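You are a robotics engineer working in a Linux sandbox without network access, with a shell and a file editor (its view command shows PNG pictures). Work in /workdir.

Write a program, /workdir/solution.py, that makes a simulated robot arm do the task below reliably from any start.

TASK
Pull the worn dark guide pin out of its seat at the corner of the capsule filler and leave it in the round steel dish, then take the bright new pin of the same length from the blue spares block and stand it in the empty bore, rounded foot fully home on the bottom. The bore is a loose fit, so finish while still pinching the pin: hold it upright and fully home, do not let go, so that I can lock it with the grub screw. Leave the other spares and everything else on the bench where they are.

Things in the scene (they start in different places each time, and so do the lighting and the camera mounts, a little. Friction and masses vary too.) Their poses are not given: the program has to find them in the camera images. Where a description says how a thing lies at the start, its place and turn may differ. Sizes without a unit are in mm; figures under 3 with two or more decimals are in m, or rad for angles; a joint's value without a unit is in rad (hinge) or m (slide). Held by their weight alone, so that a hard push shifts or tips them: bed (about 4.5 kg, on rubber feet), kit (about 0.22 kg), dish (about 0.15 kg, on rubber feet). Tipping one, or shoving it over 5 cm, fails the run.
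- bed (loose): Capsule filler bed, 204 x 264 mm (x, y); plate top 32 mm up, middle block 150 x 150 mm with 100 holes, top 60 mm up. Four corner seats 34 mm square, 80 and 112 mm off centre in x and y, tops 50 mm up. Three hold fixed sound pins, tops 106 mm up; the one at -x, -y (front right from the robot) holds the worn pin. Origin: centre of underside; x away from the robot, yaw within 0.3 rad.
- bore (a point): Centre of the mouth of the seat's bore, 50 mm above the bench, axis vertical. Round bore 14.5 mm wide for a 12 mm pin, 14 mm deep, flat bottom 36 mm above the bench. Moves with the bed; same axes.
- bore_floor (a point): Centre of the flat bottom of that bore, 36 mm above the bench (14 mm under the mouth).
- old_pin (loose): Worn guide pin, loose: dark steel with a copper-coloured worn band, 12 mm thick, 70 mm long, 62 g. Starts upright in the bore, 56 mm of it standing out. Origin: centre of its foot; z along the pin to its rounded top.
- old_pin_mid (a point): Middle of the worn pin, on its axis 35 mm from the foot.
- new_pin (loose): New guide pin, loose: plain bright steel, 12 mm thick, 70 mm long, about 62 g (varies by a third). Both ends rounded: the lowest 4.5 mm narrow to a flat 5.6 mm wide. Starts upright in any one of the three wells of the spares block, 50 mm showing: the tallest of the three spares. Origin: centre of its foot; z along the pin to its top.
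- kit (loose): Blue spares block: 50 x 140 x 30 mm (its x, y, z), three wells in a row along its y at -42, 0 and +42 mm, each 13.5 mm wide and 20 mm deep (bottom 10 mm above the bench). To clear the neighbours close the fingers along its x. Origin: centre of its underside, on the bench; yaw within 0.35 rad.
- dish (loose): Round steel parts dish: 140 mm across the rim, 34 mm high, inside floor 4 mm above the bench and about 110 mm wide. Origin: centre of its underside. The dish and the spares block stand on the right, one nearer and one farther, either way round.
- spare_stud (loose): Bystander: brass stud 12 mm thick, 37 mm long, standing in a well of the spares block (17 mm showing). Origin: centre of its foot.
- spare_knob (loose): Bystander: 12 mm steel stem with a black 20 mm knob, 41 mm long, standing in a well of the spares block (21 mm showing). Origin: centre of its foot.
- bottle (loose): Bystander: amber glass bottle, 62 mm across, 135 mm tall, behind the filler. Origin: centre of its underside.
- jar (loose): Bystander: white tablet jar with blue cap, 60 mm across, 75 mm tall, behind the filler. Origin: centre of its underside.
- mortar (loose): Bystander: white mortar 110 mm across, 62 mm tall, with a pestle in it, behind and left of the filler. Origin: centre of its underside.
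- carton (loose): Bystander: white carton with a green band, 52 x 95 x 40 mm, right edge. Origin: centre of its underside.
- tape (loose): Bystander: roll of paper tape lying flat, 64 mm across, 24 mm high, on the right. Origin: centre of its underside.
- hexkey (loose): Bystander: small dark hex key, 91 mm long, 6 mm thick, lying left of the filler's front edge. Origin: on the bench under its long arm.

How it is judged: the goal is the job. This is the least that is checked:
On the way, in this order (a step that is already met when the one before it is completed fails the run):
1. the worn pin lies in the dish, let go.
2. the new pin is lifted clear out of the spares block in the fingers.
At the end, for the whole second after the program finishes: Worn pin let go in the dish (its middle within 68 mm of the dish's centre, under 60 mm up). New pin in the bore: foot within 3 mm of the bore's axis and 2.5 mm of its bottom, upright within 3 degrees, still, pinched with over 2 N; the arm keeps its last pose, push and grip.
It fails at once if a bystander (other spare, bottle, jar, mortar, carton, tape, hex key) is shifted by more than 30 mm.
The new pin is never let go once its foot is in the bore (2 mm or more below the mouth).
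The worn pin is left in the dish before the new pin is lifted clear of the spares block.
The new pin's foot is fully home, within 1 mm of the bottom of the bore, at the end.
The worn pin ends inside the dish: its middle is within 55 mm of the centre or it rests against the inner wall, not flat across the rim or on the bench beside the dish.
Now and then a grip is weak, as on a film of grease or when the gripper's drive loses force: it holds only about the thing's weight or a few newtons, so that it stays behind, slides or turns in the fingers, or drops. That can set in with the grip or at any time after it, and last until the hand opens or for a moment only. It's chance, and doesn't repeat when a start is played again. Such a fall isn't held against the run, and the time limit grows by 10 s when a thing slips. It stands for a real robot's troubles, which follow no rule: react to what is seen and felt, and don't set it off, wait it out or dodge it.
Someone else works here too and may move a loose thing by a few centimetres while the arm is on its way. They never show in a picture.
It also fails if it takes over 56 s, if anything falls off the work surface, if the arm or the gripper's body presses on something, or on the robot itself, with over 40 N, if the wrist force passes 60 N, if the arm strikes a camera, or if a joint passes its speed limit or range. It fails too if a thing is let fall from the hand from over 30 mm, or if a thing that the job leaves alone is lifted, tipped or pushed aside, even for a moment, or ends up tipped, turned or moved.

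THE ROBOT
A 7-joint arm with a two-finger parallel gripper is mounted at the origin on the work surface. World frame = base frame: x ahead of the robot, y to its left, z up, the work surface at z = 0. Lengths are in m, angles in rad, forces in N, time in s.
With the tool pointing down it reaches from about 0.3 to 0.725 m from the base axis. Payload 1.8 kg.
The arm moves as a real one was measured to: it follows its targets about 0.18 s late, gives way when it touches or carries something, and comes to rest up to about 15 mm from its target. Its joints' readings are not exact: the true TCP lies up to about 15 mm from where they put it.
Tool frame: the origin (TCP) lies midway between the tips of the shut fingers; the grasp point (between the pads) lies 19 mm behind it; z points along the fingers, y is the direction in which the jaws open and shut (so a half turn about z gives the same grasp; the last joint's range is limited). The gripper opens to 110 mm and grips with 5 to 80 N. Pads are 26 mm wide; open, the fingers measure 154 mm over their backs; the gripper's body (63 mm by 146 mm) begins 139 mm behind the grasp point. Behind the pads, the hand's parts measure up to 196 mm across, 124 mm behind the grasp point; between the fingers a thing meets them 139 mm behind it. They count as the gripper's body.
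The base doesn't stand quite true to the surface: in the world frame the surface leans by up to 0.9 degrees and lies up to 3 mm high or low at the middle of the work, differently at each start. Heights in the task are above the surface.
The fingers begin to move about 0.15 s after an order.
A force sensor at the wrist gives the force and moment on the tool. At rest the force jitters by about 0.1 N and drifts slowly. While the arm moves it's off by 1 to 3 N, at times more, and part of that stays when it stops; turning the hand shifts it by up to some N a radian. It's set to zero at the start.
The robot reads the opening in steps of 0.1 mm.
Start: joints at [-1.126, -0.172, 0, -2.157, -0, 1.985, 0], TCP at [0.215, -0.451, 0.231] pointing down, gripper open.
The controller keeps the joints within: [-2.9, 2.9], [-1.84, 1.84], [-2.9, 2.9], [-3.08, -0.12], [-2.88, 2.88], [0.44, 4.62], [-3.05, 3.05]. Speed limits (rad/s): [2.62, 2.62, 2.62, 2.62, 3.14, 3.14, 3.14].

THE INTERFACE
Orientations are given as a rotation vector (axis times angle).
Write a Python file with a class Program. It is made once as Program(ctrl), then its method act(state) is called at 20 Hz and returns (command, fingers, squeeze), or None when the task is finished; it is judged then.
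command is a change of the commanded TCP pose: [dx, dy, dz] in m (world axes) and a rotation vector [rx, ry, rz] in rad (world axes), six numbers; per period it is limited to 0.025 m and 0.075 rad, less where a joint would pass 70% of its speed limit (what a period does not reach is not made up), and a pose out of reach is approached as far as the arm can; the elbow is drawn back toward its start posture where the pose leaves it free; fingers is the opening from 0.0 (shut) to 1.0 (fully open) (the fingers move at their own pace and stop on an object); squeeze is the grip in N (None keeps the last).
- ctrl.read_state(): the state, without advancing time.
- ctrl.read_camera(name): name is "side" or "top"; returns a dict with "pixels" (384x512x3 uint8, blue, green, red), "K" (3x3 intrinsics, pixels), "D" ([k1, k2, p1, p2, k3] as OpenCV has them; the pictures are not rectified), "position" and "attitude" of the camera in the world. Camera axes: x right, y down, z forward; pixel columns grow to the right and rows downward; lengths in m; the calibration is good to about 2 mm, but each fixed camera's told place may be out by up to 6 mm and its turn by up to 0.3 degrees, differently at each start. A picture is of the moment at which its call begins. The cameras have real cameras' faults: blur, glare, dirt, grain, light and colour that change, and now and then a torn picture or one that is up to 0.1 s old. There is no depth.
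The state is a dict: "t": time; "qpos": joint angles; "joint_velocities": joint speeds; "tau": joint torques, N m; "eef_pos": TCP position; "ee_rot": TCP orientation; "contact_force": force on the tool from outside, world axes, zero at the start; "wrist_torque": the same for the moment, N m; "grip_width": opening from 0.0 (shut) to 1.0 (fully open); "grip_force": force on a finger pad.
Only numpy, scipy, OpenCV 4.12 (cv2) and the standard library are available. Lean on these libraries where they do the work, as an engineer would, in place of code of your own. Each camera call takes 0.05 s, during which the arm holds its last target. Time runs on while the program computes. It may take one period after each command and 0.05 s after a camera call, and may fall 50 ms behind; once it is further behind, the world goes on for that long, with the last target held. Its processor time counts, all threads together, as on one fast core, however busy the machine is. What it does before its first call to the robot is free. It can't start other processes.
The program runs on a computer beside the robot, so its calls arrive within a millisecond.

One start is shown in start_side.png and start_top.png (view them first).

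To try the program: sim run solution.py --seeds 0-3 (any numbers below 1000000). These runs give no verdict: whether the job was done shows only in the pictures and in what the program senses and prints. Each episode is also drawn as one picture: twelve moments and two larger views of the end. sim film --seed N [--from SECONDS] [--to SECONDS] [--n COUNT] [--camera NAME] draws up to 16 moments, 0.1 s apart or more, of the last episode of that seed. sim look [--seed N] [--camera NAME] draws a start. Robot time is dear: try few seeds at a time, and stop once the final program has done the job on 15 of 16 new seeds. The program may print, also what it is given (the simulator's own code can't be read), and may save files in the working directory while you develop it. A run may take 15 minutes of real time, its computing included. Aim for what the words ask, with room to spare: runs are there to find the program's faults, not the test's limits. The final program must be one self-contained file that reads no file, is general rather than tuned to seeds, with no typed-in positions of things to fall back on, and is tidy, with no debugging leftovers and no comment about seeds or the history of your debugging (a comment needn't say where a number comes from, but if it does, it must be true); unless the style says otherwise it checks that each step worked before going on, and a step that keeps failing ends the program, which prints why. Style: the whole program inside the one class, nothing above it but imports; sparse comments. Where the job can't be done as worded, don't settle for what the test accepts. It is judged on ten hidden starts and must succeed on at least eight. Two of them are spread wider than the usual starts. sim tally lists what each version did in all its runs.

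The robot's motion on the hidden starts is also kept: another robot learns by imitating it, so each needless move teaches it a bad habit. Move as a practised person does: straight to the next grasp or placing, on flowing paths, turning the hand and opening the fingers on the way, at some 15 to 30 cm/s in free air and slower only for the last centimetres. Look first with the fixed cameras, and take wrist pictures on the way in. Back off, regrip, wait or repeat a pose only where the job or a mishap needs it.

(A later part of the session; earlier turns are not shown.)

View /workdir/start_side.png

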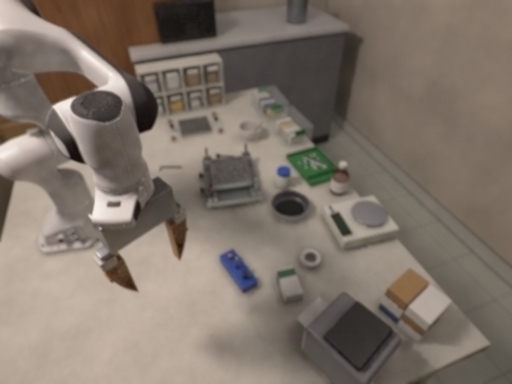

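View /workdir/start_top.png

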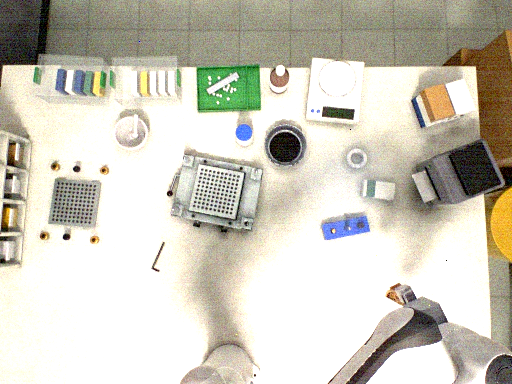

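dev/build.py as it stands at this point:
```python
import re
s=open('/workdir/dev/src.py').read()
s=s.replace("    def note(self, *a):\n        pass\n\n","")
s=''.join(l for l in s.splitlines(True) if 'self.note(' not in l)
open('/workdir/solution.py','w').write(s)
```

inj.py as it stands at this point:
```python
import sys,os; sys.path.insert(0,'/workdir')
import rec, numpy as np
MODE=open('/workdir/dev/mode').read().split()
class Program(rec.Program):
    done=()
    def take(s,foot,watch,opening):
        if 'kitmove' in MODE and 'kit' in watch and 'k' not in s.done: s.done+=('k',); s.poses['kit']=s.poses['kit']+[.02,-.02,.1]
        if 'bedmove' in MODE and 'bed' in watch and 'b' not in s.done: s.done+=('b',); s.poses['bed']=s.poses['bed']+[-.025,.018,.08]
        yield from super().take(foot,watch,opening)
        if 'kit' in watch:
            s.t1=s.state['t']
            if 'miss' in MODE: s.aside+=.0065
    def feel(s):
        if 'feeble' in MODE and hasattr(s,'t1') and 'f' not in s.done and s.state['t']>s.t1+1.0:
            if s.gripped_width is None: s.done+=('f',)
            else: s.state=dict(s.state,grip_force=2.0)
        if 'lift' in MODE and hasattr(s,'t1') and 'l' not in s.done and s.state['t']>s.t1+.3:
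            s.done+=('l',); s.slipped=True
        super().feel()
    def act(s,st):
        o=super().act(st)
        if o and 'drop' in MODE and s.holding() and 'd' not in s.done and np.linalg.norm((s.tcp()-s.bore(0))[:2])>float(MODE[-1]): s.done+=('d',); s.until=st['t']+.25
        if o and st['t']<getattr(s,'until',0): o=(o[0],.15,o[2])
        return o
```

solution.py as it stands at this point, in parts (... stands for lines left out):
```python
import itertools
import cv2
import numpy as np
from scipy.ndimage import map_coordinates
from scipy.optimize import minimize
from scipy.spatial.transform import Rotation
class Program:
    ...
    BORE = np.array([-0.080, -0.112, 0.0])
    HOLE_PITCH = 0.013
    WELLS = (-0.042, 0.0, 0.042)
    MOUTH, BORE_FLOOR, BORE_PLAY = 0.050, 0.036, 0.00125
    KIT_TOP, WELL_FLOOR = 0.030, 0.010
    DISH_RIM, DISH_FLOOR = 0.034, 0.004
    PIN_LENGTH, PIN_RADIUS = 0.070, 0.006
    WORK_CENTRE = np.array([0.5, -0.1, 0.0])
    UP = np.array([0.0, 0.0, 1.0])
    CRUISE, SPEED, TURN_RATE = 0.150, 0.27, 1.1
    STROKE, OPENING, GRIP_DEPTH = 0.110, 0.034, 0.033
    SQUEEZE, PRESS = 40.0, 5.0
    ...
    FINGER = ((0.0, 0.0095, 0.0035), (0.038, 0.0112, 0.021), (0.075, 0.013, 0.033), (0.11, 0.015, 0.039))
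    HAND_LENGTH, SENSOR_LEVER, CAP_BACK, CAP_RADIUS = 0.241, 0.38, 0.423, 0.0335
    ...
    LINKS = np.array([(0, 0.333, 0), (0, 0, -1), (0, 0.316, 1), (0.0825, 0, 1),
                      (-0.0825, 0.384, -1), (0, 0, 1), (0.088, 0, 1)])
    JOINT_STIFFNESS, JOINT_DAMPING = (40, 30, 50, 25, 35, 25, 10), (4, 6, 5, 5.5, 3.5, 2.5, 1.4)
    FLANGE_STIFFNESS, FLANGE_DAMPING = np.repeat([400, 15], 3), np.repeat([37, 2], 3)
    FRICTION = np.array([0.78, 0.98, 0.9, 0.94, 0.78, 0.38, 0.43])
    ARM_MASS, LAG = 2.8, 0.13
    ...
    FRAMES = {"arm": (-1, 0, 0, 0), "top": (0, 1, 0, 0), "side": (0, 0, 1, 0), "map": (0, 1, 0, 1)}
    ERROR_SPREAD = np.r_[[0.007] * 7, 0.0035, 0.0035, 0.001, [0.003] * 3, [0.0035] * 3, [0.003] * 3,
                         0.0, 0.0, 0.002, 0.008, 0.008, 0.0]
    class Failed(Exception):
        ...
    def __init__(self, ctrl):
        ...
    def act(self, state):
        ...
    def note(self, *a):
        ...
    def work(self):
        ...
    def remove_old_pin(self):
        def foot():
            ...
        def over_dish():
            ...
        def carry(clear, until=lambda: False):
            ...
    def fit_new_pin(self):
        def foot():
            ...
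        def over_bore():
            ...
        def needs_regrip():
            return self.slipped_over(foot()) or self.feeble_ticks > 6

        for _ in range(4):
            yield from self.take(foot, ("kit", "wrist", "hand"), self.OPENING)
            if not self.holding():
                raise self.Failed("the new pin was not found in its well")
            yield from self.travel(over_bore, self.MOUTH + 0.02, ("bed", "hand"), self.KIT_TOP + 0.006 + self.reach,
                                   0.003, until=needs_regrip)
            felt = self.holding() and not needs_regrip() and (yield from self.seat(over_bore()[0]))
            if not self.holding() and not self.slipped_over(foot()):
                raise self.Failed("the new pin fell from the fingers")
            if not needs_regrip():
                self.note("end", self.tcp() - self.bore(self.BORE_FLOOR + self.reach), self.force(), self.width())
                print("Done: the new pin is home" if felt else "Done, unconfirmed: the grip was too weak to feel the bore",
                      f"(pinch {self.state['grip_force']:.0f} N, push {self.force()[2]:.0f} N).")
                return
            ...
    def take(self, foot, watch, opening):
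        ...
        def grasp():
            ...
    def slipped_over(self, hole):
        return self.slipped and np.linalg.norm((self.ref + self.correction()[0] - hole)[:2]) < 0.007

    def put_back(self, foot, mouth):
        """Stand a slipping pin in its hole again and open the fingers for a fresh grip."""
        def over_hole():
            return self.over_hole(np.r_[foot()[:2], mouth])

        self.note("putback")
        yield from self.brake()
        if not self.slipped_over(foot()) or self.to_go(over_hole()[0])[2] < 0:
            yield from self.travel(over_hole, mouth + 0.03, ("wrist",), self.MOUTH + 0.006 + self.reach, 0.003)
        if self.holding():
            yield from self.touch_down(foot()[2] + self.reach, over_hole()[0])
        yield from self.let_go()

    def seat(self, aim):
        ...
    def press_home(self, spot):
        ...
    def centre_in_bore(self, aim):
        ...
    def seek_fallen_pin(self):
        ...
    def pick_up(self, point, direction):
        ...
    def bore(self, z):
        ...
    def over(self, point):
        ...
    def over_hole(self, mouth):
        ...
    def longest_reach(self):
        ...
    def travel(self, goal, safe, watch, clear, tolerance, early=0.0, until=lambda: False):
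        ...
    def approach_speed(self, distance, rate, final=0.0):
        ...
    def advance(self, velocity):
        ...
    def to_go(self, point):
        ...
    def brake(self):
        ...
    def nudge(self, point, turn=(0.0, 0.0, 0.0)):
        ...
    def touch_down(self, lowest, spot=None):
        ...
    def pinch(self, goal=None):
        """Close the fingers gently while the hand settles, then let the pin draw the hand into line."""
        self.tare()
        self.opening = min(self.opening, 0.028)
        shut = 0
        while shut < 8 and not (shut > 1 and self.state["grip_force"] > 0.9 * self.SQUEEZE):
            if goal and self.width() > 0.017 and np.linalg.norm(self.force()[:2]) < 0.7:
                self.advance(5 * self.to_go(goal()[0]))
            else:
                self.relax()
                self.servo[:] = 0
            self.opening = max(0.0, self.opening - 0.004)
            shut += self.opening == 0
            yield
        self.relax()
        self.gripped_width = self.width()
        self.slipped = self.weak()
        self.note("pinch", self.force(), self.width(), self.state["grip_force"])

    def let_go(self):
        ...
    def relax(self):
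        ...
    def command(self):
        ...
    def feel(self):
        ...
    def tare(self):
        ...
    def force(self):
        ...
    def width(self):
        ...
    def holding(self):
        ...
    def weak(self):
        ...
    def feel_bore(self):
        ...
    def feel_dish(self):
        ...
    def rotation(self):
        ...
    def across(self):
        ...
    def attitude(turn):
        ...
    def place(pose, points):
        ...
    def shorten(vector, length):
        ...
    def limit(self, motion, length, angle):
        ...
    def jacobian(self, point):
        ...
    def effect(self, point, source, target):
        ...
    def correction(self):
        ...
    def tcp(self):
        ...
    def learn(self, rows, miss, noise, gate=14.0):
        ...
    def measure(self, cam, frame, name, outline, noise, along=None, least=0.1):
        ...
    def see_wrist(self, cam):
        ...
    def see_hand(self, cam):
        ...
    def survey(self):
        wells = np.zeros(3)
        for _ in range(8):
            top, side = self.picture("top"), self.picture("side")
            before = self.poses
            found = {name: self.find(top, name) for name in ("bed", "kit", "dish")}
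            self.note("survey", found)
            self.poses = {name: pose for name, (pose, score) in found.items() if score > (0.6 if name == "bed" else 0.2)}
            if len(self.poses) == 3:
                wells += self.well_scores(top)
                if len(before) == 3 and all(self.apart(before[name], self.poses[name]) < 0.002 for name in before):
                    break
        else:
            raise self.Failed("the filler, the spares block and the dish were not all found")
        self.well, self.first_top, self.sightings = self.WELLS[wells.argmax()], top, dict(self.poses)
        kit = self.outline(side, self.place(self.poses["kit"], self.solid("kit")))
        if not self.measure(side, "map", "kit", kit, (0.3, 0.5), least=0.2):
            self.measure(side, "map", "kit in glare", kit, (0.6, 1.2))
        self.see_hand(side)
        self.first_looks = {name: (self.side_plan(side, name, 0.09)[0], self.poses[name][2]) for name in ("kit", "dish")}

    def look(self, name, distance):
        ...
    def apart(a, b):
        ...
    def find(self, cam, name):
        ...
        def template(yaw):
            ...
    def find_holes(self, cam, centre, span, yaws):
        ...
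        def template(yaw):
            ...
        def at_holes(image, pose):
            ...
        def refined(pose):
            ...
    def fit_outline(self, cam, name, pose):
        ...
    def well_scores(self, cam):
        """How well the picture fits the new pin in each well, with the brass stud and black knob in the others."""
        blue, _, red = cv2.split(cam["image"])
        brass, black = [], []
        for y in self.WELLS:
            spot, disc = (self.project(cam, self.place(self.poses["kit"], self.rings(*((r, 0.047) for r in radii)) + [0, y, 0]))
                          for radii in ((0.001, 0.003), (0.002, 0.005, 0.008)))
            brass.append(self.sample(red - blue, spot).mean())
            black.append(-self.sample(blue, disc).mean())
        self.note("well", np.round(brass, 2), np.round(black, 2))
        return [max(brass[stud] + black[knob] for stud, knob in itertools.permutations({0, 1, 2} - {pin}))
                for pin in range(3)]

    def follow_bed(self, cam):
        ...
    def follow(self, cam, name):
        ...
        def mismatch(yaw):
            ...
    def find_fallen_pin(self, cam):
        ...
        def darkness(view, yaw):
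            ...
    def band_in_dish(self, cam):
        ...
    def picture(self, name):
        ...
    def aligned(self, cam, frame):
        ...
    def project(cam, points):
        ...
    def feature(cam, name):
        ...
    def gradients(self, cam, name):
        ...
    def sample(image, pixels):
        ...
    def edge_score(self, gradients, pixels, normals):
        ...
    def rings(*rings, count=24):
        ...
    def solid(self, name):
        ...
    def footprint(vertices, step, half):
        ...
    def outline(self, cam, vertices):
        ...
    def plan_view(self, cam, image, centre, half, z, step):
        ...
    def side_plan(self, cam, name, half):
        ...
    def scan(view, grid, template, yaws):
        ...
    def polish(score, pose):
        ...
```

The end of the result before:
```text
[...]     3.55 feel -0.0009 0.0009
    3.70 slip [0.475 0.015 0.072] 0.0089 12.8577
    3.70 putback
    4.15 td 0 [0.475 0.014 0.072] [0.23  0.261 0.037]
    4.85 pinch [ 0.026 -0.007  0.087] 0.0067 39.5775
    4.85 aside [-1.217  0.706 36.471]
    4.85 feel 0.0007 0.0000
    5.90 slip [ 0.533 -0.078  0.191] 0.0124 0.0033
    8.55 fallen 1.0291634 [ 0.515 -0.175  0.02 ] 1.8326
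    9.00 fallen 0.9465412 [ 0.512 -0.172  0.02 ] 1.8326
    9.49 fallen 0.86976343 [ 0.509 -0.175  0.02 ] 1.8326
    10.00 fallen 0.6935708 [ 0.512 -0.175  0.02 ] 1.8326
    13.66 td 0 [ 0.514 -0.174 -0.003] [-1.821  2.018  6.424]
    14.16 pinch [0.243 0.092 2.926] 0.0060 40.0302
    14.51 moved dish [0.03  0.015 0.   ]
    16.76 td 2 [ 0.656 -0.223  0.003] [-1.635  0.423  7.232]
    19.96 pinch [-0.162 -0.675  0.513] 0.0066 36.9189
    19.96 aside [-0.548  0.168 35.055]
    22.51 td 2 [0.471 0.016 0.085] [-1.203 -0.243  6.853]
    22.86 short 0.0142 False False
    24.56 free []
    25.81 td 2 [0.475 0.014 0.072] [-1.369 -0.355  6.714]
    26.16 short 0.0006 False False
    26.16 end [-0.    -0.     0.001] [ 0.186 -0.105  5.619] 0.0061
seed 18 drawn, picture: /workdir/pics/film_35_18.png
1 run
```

```bash
cd /workdir && python3 -c "
import pickle,numpy as np
np.set_printoptions(precision=4,suppress=True,linewidth=200)
for k in ('38277','07637'):
  log,im,notes=pickle.load(open('dev/r_%s.pkl'%k,'rb'))
  p=None
  for l in log:
    c=(round(l['grip_width']*110,1),round(l['grip_force']))
    if c!=p and l['grip_width']*110<16: print('%.2f'%l['t'],c,round(l['op']*1e3),l['tcp'])
    p=c
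  print()
"
```

View /workdir/pics/film_35_18.png

```text
3.25 (14.7, 0) 0 [ 0.4348 -0.0632  0.072 ]
3.30 (10.4, 4) 0 [ 0.4348 -0.0634  0.0721]
3.35 (8.6, 40) 0 [ 0.4348 -0.0642  0.0725]
4.55 (13.4, 0) 0 [ 0.5524 -0.1561  0.188 ]
4.60 (15.4, 0) 0 [ 0.5633 -0.1654  0.1868]
4.75 (8.2, 0) 0 [ 0.5946 -0.1926  0.1861]
4.80 (2.9, 0) 0 [ 0.6026 -0.1998  0.1855]
4.85 (1.0, 0) 34 [ 0.6081 -0.2052  0.1842]
4.90 (0.4, 0) 34 [ 0.611  -0.2086  0.1826]
5.05 (9.5, 0) 34 [ 0.6131 -0.2115  0.1813]
9.72 (14.3, 0) 0 [ 0.4311 -0.4005  0.0456]
9.77 (10.2, 4) 0 [ 0.4311 -0.4006  0.0458]
9.82 (8.4, 40) 0 [ 0.4311 -0.4006  0.0458]
11.82 (7.0, 30) 0 [ 0.4254 -0.0719  0.1473]
11.92 (9.7, 6) 0 [ 0.4252 -0.0673  0.1293]
11.97 (8.2, 20) 0 [ 0.4252 -0.0657  0.1209]
12.07 (5.6, 40) 0 [ 0.4259 -0.0631  0.1083]

3.45 (14.7, 0) 0 [0.4748 0.016  0.072 ]
3.50 (10.4, 7) 0 [0.4748 0.0158 0.072 ]
3.55 (8.6, 40) 0 [0.4747 0.0147 0.0717]
3.70 (8.9, 13) 0 [0.4751 0.0148 0.0723]
3.75 (9.1, 12) 0 [0.4757 0.0147 0.0735]
4.25 (9.2, 12) 34 [0.4756 0.0142 0.0679]
4.30 (9.3, 12) 34 [0.4753 0.0143 0.0672]
4.75 (14.6, 0) 0 [0.4751 0.015  0.0724]
4.80 (10.3, 4) 0 [0.4751 0.0148 0.0725]
4.85 (6.7, 40) 0 [0.4749 0.0143 0.0726]
4.90 (6.4, 40) 0 [0.475  0.0142 0.0726]
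5.90 (12.4, 0) 0 [ 0.5327 -0.078   0.1914]
5.95 (15.0, 0) 0 [ 0.5405 -0.0903  0.1904]
6.00 (16.0, 0) 0 [ 0.5481 -0.1023  0.1895]
6.10 (8.2, 0) 0 [ 0.5637 -0.1272  0.1888]
6.15 (2.9, 0) 0 [ 0.5699 -0.1379  0.1881]
6.20 (1.0, 0) 34 [ 0.5743 -0.1463  0.1869]
6.25 (0.4, 0) 34 [ 0.5768 -0.1519  0.1856]
6.40 (9.5, 0) 34 [ 0.5787 -0.1559  0.184 ]
14.01 (14.3, 2) 0 [ 0.5153 -0.1734 -0.0025]
14.06 (10.3, 6) 0 [ 0.5153 -0.1734 -0.0025]
14.11 (6.6, 36) 0 [ 0.5153 -0.1734 -0.0026]
14.16 (6.0, 40) 0 [ 0.5153 -0.1734 -0.0026]
14.31 (5.8, 40) 0 [ 0.5162 -0.1734 -0.0011]
16.61 (5.8, 41) 0 [ 0.6554 -0.2231  0.0035]
16.66 (5.8, 42) 0 [ 0.6557 -0.2232  0.003 ]
16.96 (14.9, 2) 34 [ 0.6558 -0.2235  0.0032]
19.86 (14.3, 0) 0 [ 0.4377 -0.2681  0.045 ]
19.91 (10.2, 4) 0 [ 0.4377 -0.2681  0.045 ]
19.96 (6.6, 37) 0 [ 0.4377 -0.2681  0.0451]
20.01 (6.1, 40) 0 [ 0.4378 -0.2682  0.0452]
```

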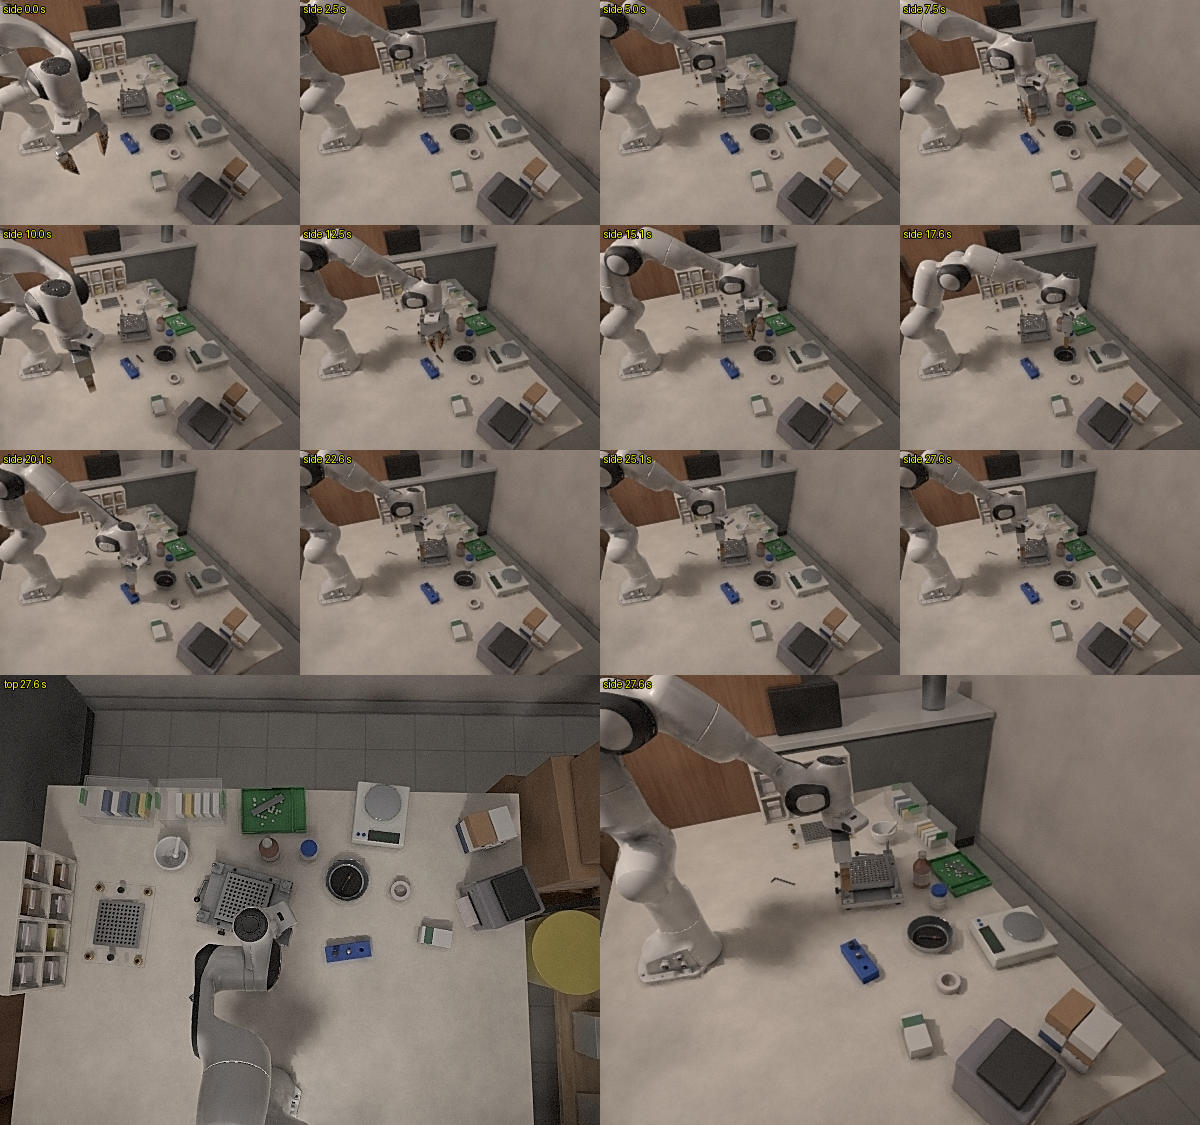

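```bash
cd /workdir && python3 - <<'E'
p='dev/src.py'; s=open(p).read()
def rep(a,b):
    global s
    assert s.count(a)==1,a
    s=s.replace(a,b)
rep('> 0.9 * self.SQUEEZE):','> 0.98 * self.SQUEEZE):')
rep('''        return self.slipped and np.linalg.norm((self.ref + self.correction()[0] - hole)[:2]) < 0.007
''','''        """Whether the pin has slipped, or stayed behind, before the hand has left its hole."""
        return self.slipped and np.linalg.norm(self.to_go(hole)[:2]) < (0.007 if self.holding() else 0.03)
''')
rep('''        if not self.slipped_over(foot()) or self.to_go(over_hole()[0])[2] < 0:
''','''        if self.holding() and (not self.slipped_over(foot()) or self.to_go(over_hole()[0])[2] < 0):
''')
rep('''                print("Done: the new pin is home" if felt else "Done, unconfirmed: the grip was too weak to feel the bore",
                      f"(pinch {self.state['grip_force']:.0f} N, push {self.force()[2]:.0f} N).")
''','''                verdict = "Done: the new pin is home" if felt else "Done, but the bore's floor could not be felt"
                print(f"{verdict} (pinch {self.state['grip_force']:.0f} N, push {self.force()[2]:.0f} N).")
''')
open(p,'w').write(s)
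p='inj.py'; s=open(p).read()
rep("        if 'kit' in watch:\n","        if 'grease' in MODE and ('g',watch) not in s.done: s.done+=(('g',watch),); s.gtop=foot()[2]+.067\n        if 'kit' in watch:\n")
rep("        super().feel()\n","        if getattr(s,'gtop',None):\n            if s.tcp()[2]>s.gtop+.025: s.gtop=None\n            else: s.state=dict(s.state,grip_force=40.,grip_width=s.gripped_width/.11)\n        super().feel()\n")
rep("        return o","        if o and getattr(s,'gtop',None) and s.tcp()[2]<s.gtop-.012: o=(o[0],.14,o[2])\n        return o")
open(p,'w').write(s)
E
echo grease > dev/mode; sim run inj.py --seeds 16
```

```text
seed 16: ran (19.7 s)
  peaks (forces smoothed over 0.04 s; joint_speed as a share of its limit): {'wrist_N': 8.54, 'joint_speed': 0.37}; upsets: ['dish was moved 20 mm at 7.6 s']
  printed:
    Done: the new pin is home (pinch 40 N, push 8 N).
    rec 77909
    3.95 pinch [-0.053 -0.48  -0.348] 0.0085 39.9965
    3.95 aside [-1.216  1.687 35.69 ]
    3.95 feel 0.0005 0.0012
    4.45 slip [0.481 0.048 0.131] 0.0154 0.0000
    4.45 putback
    6.45 pinch [-0.209 -0.507  0.325] 0.0086 39.9991
    6.45 aside [ 0.087  0.721 34.969]
    6.45 feel -0.0005 0.0013
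    8.00 moved dish [ 0.021 -0.003  0.   ]
    9.55 td 2 [ 0.678 -0.216  0.039] [-0.498  0.095  3.449]
    9.55 dishz [-0.]
    12.45 pinch [-0.02   0.051 -0.438] 0.0086 39.9998
    12.45 aside [-0.549 -0.599 35.601]
    12.95 slip [ 0.518 -0.246  0.11 ] 0.0154 0.0000
    12.95 putback
    15.05 pinch [ 0.062 -0.052 -0.426] 0.0086 40.0000
    15.05 aside [ 0.299 -0.365 35.161]
    18.05 td 2 [0.477 0.051 0.07 ] [-2.591  0.094  9.476]
    18.40 short -0.0011 False False
    18.40 end [ 0.001  0.    -0.001] [-0.22  -0.044  7.994] 0.0086
seed 16 drawn, picture: /workdir/pics/film_36_16.png
1 run
```

```bash
cd /workdir && python3 dev/build.py && python3 -m pyflakes solution.py 2>&1 | head; grep -n "note\|seed\|debug" solution.py; awk 'length>120{print FILENAME":"NR": "length": "$0}' solution.py; wc -l solution.py; python3 - <<'E'
import re
s=open('/workdir/solution.py').read()
for n in set(re.findall(r'def (\w+)',s))|set(re.findall(r'\b([A-Z][A-Z_]{2,})\b',s))|set(re.findall(r'self\.(\w+)',s)):
    if len(re.findall(r'\b'+n+r'\b',s))<2: print('single',n)
E
```

```text
solution.py:236: 121:         yield from self.nudge(self.tcp() + (offset - walls[1] - lean * reach) * across, lean * np.cross(across, self.UP))
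solution.py:317: 123:         return np.sign(distance) * min(np.sqrt(final ** 2 + 0.7 * abs(distance)), final + rate * abs(distance), self.SPEED)
solution.py:588: 121:             self.poses = {name: pose for name, (pose, score) in found.items() if score > (0.6 if name == "bed" else 0.2)}
solution.py:600: 121:         self.first_looks = {name: (self.side_plan(side, name, 0.09)[0], self.poses[name][2]) for name in ("kit", "dish")}
solution.py:663: 122:         pose = max((np.r_[xy, pose[2]] for xy in self.place(pose, shifts)[:, :2]), key=lambda p: at_holes(spots, p).sum())
solution.py:679: 128:             spot, disc = (self.project(cam, self.place(self.poses["kit"], self.rings(*((r, 0.047) for r in radii)) + [0, y, 0]))
solution.py:822: 125:         return self.plan_view(self.aligned(cam, "map"), self.feature(cam, name), self.poses[name], (half, half), 0.03, 0.003)
839 solution.py
single TM_CCOEFF_NORMED
single __init__
single TM_CCOEFF
single BORDER_REPLICATE
single INTER_CUBIC
```

```bash
cd /workdir && python3 - <<'E'
p='dev/src.py'; s=open(p).read()
def rep(a,b):
    global s
    assert s.count(a)==1,a
    s=s.replace(a,b)
rep('''        yield from self.nudge(self.tcp() + (offset - walls[1] - lean * reach) * across, lean * np.cross(across, self.UP))
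''','''        centre = self.tcp() + (offset - walls[1] - lean * reach) * across
        yield from self.nudge(centre, lean * np.cross(across, self.UP))
''')
rep('''        return np.sign(distance) * min(np.sqrt(final ** 2 + 0.7 * abs(distance)), final + rate * abs(distance), self.SPEED)
''','''        gap = abs(distance)
        return np.sign(distance) * min(np.sqrt(final ** 2 + 0.7 * gap), final + rate * gap, self.SPEED)
''')
rep('''            found = {name: self.find(top, name) for name in ("bed", "kit", "dish")}
''','''            found = {name: self.find(top, name) for name in least}
''')
rep('''if score > (0.6 if name == "bed" else 0.2)}''','''if score > least[name]}''')
rep('''        wells = np.zeros(3)
''','''        wells, least = np.zeros(3), {"bed": 0.6, "kit": 0.2, "dish": 0.2}
''')
rep('''        self.first_looks = {name: (self.side_plan(side, name, 0.09)[0], self.poses[name][2]) for name in ("kit", "dish")}
''','''        for name in ("kit", "dish"):
            self.first_looks[name] = (self.side_plan(side, name, 0.09)[0], self.poses[name][2])
''')
rep('''        pose = max((np.r_[xy, pose[2]] for xy in self.place(pose, shifts)[:, :2]), key=lambda p: at_holes(spots, p).sum())
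''','''        pose = max(self.place(pose, shifts) + self.UP * pose[2], key=lambda p: at_holes(spots, p).sum())
''')
rep('''        for y in self.WELLS:
            spot, disc = (self.project(cam, self.place(self.poses["kit"], self.rings(*((r, 0.047) for r in radii)) + [0, y, 0]))
                          for radii in ((0.001, 0.003), (0.002, 0.005, 0.008)))
''','''        heads = [self.rings(*((r, 0.047) for r in radii)) for radii in ((0.001, 0.003), (0.002, 0.005, 0.008))]
        for y in self.WELLS:
            spot, disc = (self.project(cam, self.place(self.poses["kit"], head + [0, y, 0])) for head in heads)
''')
rep('''        return self.plan_view(self.aligned(cam, "map"), self.feature(cam, name), self.poses[name], (half, half), 0.03, 0.003)
''','''        view = self.aligned(cam, "map")
        return self.plan_view(view, self.feature(cam, name), self.poses[name], (half, half), 0.03, 0.003)
''')
open(p,'w').write(s)
E
python3 dev/build.py && awk 'length>120' solution.py; sim run solution.py --seeds 20-23
```

```text
seed 20: ran (13.72 s, 0.07 s of it while the program computed)
  peaks (forces smoothed over 0.04 s; joint_speed as a share of its limit): {'wrist_N': 10.5, 'joint_speed': 0.45}; upsets: ['dish was moved 26 mm at 1.4 s']
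  printed:
    Done: the new pin is home (pinch 40 N, push 8 N).
seed 21: ran (15.86 s, 0.06 s of it while the program computed)
  peaks (forces smoothed over 0.04 s; joint_speed as a share of its limit): {'wrist_N': 10.54, 'joint_speed': 0.35}
  printed:
    Done: the new pin is home (pinch 40 N, push 8 N).
seed 22: ran (13.49 s, 0.09 s of it while the program computed)
  peaks (forces smoothed over 0.04 s; joint_speed as a share of its limit): {'wrist_N': 8.59, 'joint_speed': 0.41}
  printed:
    Done: the new pin is home (pinch 40 N, push 9 N).
seed 23: ran (15.12 s, 0.12 s of it while the program computed)
  peaks (forces smoothed over 0.04 s; joint_speed as a share of its limit): {'wrist_N': 10.58, 'joint_speed': 0.22}; upsets: ['dish was moved 27 mm at 1.3 s']
  printed:
    Done: the new pin is home (pinch 40 N, push 10 N).
seed 20 drawn, picture: /workdir/pics/film_40_20.png
seed 21 drawn, picture: /workdir/pics/film_40_21.png
seed 22 drawn, picture: /workdir/pics/film_40_22.png
seed 23 drawn, picture: /workdir/pics/film_40_23.png
4 run
```

```bash
cd /workdir && cat > dev/ends.py <<'E'
import sys,glob,cv2,numpy as np
rows=[]
for s in sys.argv[1:]:
    f=max(glob.glob(f'/workdir/pics/film_*_{s}.png'),key=lambda f:int(f.split('_')[1]))
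    im=cv2.imread(f)[675:]
    a=im[90:340,170:450]; b=im[100:350,780:1060]
    t=cv2.resize(np.hstack([a,b]),None,fx=1.6,fy=1.6,interpolation=cv2.INTER_CUBIC)
    cv2.putText(t,s,(5,20),0,.7,(0,255,255),2); rows.append(t)
cv2.imwrite('/workdir/dev/E.png',np.vstack([np.hstack(rows[i:i+2]) for i in range(0,len(rows),2)]))
E
python3 dev/ends.py 20 21 22 23; sim tally | tail -3
```

View /workdir/dev/E.png

```text
version 8, inj.py: 7 runs, on seeds 16-19; peak wrist force 9 N, highest fall 129 mm, largest shift of a thing to be left alone 1 mm
version 9, inj.py: 1 runs, on seeds 16; peak wrist force 8 N, highest fall 0 mm, largest shift of a thing to be left alone 0 mm
version 10, solution.py as it stands: 4 runs, on seeds 20-23; peak wrist force 11 N, highest fall 0 mm, largest shift of a thing to be left alone 0 mm
```

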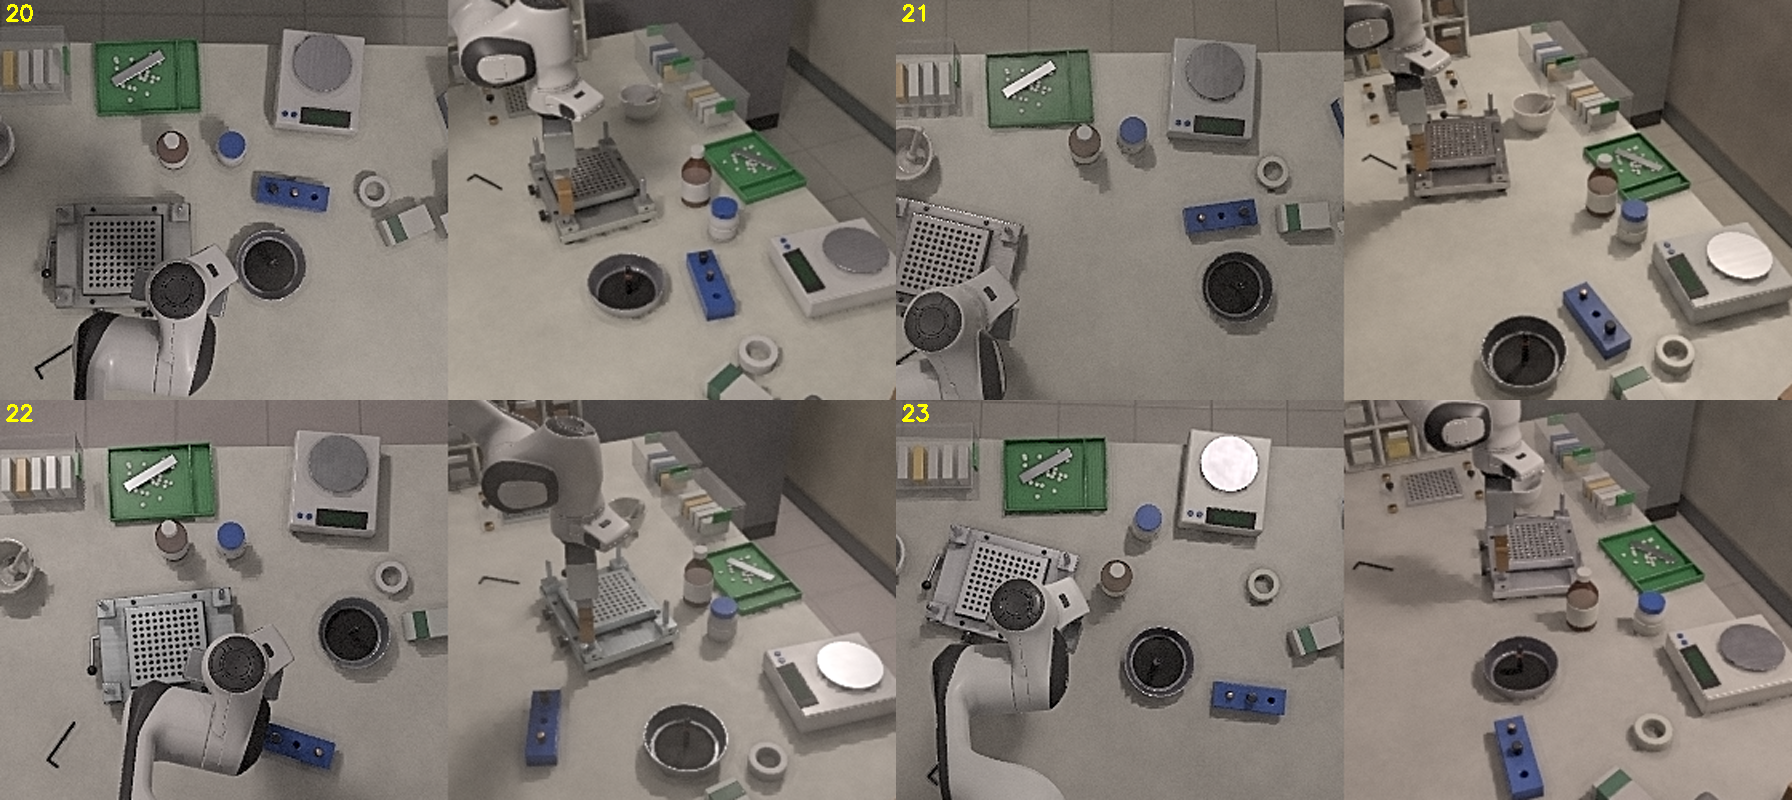

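```bash
cd /workdir && sim run solution.py --seeds 24-27 && python3 dev/ends.py 24 25 26 27; sim tally | tail -1
```

View /workdir/dev/E.png

```text
seed 24: ran (15.92 s, 0.22 s of it while the program computed)
  peaks (forces smoothed over 0.04 s; joint_speed as a share of its limit): {'wrist_N': 11.07, 'joint_speed': 0.34}; upsets: ['dish was moved 35 mm at 1.6 s']
  printed:
    Done: the new pin is home (pinch 40 N, push 11 N).
seed 25: ran (13.32 s, 0.17 s of it while the program computed)
  peaks (forces smoothed over 0.04 s; joint_speed as a share of its limit): {'wrist_N': 8.93, 'joint_speed': 0.37}
  printed:
    Done: the new pin is home (pinch 40 N, push 7 N).
seed 26: ran (14.72 s, 0.07 s of it while the program computed)
  peaks (forces smoothed over 0.04 s; joint_speed as a share of its limit): {'wrist_N': 9.19, 'joint_speed': 0.33}
  printed:
    Done: the new pin is home (pinch 40 N, push 8 N).
seed 27: ran (13.1 s, 0.05 s of it while the program computed)
  peaks (forces smoothed over 0.04 s; joint_speed as a share of its limit): {'wrist_N': 8.34, 'joint_speed': 0.37}; upsets: ['dish was moved 32 mm at 2.0 s']
  printed:
    Done: the new pin is home (pinch 40 N, push 7 N).
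seed 24 drawn, picture: /workdir/pics/film_44_24.png
seed 25 drawn, picture: /workdir/pics/film_44_25.png
seed 26 drawn, picture: /workdir/pics/film_44_26.png
seed 27 drawn, picture: /workdir/pics/film_44_27.png
4 run
version 10, solution.py as it stands: 8 runs, on seeds 20-27; peak wrist force 11 N, highest fall 0 mm, largest shift of a thing to be left alone 1 mm
```

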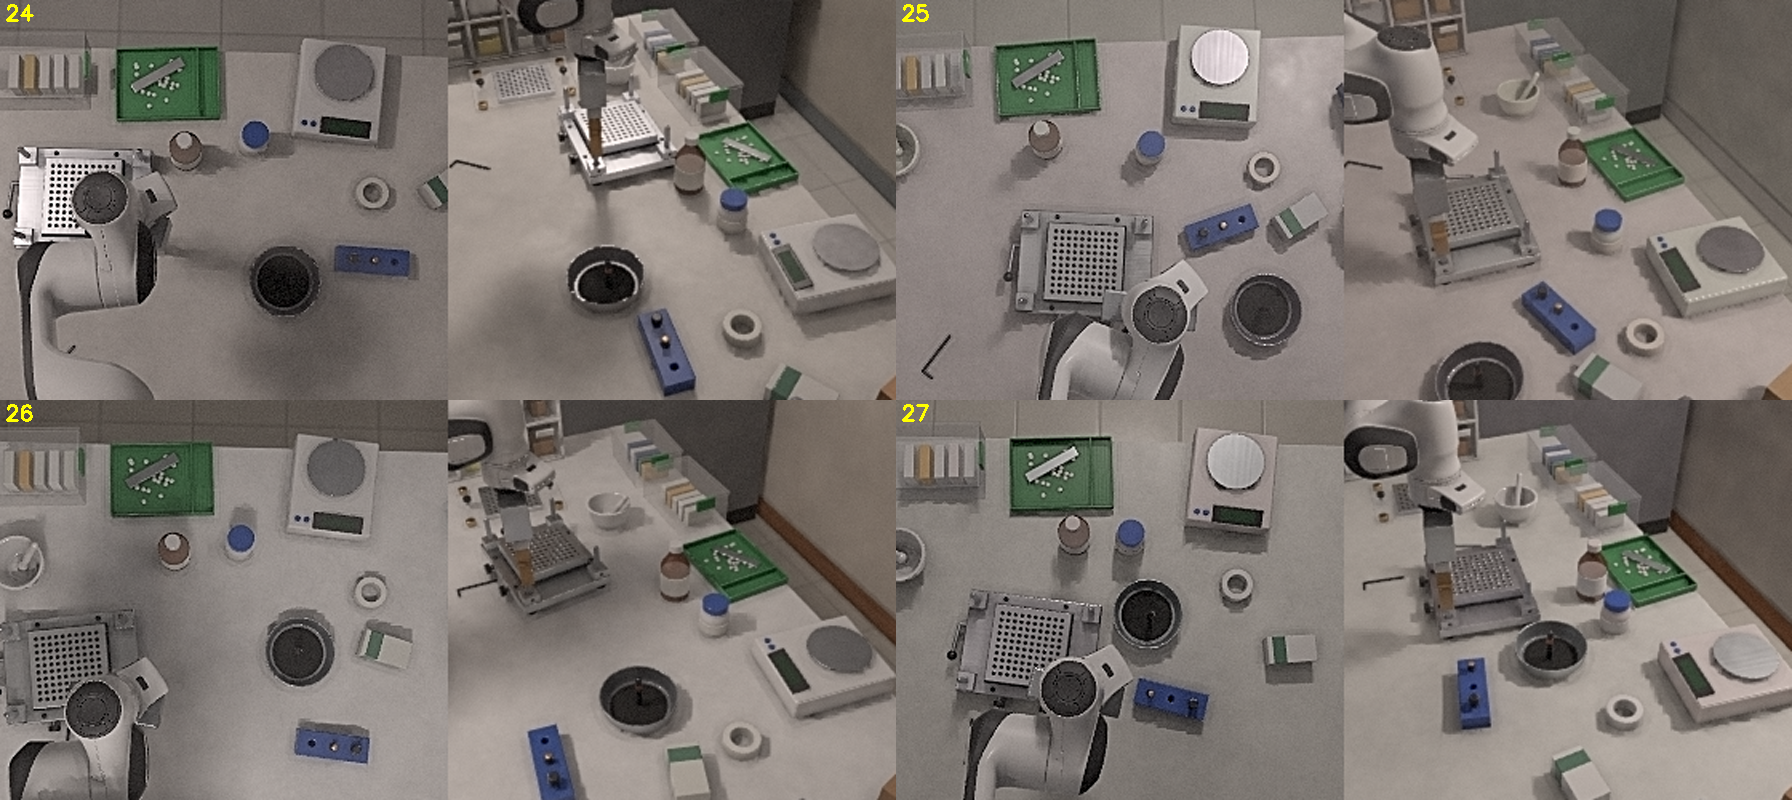

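```bash
cd /workdir && sim run solution.py --seeds 28-31 && python3 dev/ends.py 28 29 30 31; sim tally | tail -1
```

View /workdir/dev/E.png

```text
seed 28: ran (16.25 s, 0.1 s of it while the program computed)
  peaks (forces smoothed over 0.04 s; joint_speed as a share of its limit): {'wrist_N': 9.38, 'joint_speed': 0.35}
  printed:
    Done: the new pin is home (pinch 40 N, push 7 N).
seed 29: ran (13.99 s, 0.14 s of it while the program computed)
  peaks (forces smoothed over 0.04 s; joint_speed as a share of its limit): {'wrist_N': 8.6, 'joint_speed': 0.39}
  printed:
    Done: the new pin is home (pinch 40 N, push 8 N).
seed 30: ran (14.91 s, 0.11 s of it while the program computed)
  peaks (forces smoothed over 0.04 s; joint_speed as a share of its limit): {'wrist_N': 8.9, 'joint_speed': 0.41}
  printed:
    Done: the new pin is home (pinch 40 N, push 7 N).
seed 31: ran (14.56 s, 0.16 s of it while the program computed)
  peaks (forces smoothed over 0.04 s; joint_speed as a share of its limit): {'wrist_N': 10.73, 'joint_speed': 0.33}; upsets: ['dish was moved 18 mm at 1.9 s']
  printed:
    Done: the new pin is home (pinch 40 N, push 10 N).
seed 28 drawn, picture: /workdir/pics/film_48_28.png
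seed 29 drawn, picture: /workdir/pics/film_48_29.png
seed 30 drawn, picture: /workdir/pics/film_48_30.png
seed 31 drawn, picture: /workdir/pics/film_48_31.png
4 run
version 10, solution.py as it stands: 12 runs, on seeds 20-31; peak wrist force 11 N, highest fall 0 mm, largest shift of a thing to be left alone 1 mm
```

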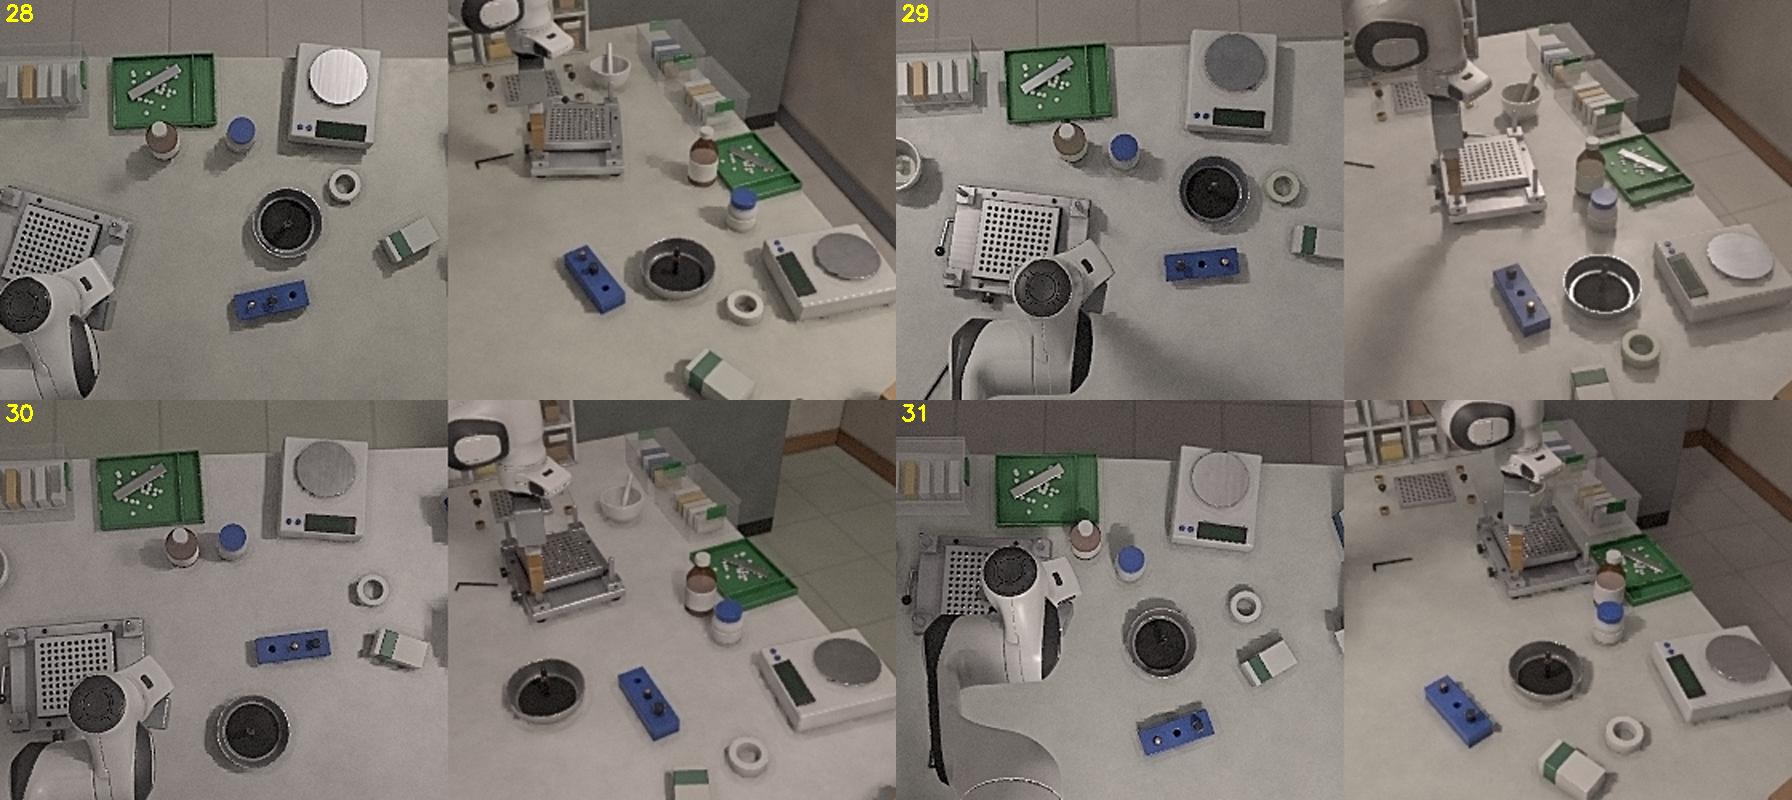

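```bash
cd /workdir && sim run solution.py --seeds 32-35 && python3 dev/ends.py 32 33 34 35; sim tally | tail -1
```

View /workdir/dev/E.png

```text
seed 32: ran (13.79 s, 0.09 s of it while the program computed)
  peaks (forces smoothed over 0.04 s; joint_speed as a share of its limit): {'wrist_N': 9.06, 'joint_speed': 0.33}
  printed:
    Done: the new pin is home (pinch 40 N, push 9 N).
seed 33: ran (16.9 s)
  peaks (forces smoothed over 0.04 s; joint_speed as a share of its limit): {'wrist_N': 9.77, 'joint_speed': 0.36}; upsets: ['dish was moved 18 mm at 5.1 s']
  printed:
    Done: the new pin is home (pinch 40 N, push 9 N).
seed 34: ran (13.41 s, 0.06 s of it while the program computed)
  peaks (forces smoothed over 0.04 s; joint_speed as a share of its limit): {'wrist_N': 8.2, 'joint_speed': 0.36}
  printed:
    Done: the new pin is home (pinch 40 N, push 8 N).
seed 35: ran (14.35 s)
  peaks (forces smoothed over 0.04 s; joint_speed as a share of its limit): {'wrist_N': 8.5, 'joint_speed': 0.36}; upsets: ['dish was moved 22 mm at 0.6 s']
  printed:
    Done: the new pin is home (pinch 40 N, push 10 N).
seed 32 drawn, picture: /workdir/pics/film_52_32.png
seed 33 drawn, picture: /workdir/pics/film_52_33.png
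seed 34 drawn, picture: /workdir/pics/film_52_34.png
seed 35 drawn, picture: /workdir/pics/film_52_35.png
4 run
version 10, solution.py as it stands: 16 runs, on seeds 20-35; peak wrist force 11 N, highest fall 0 mm, largest shift of a thing to be left alone 1 mm
```

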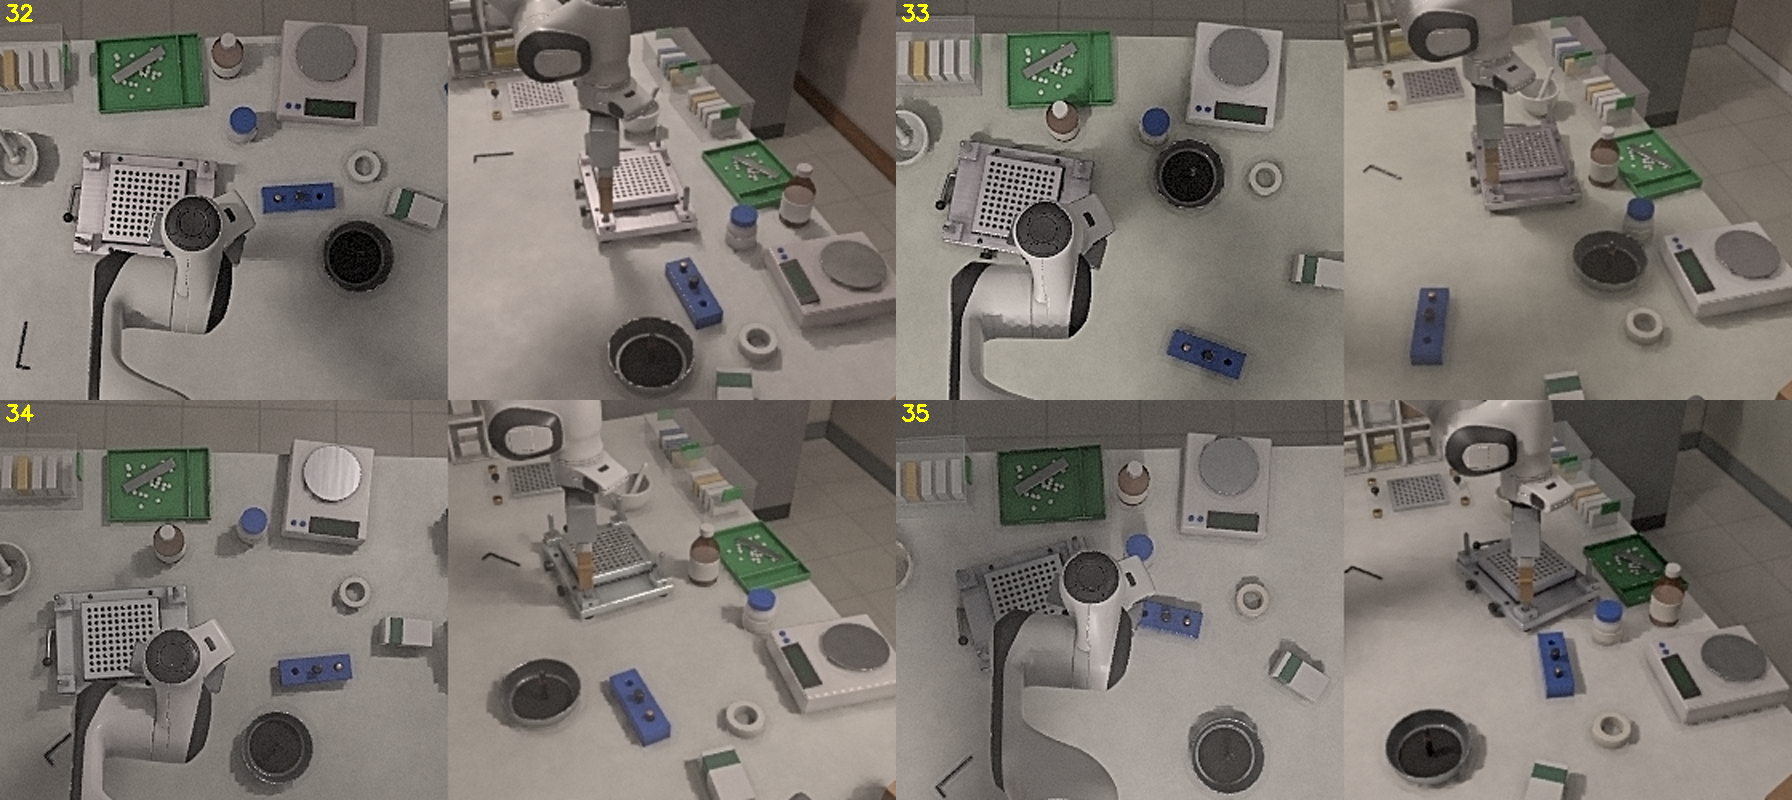

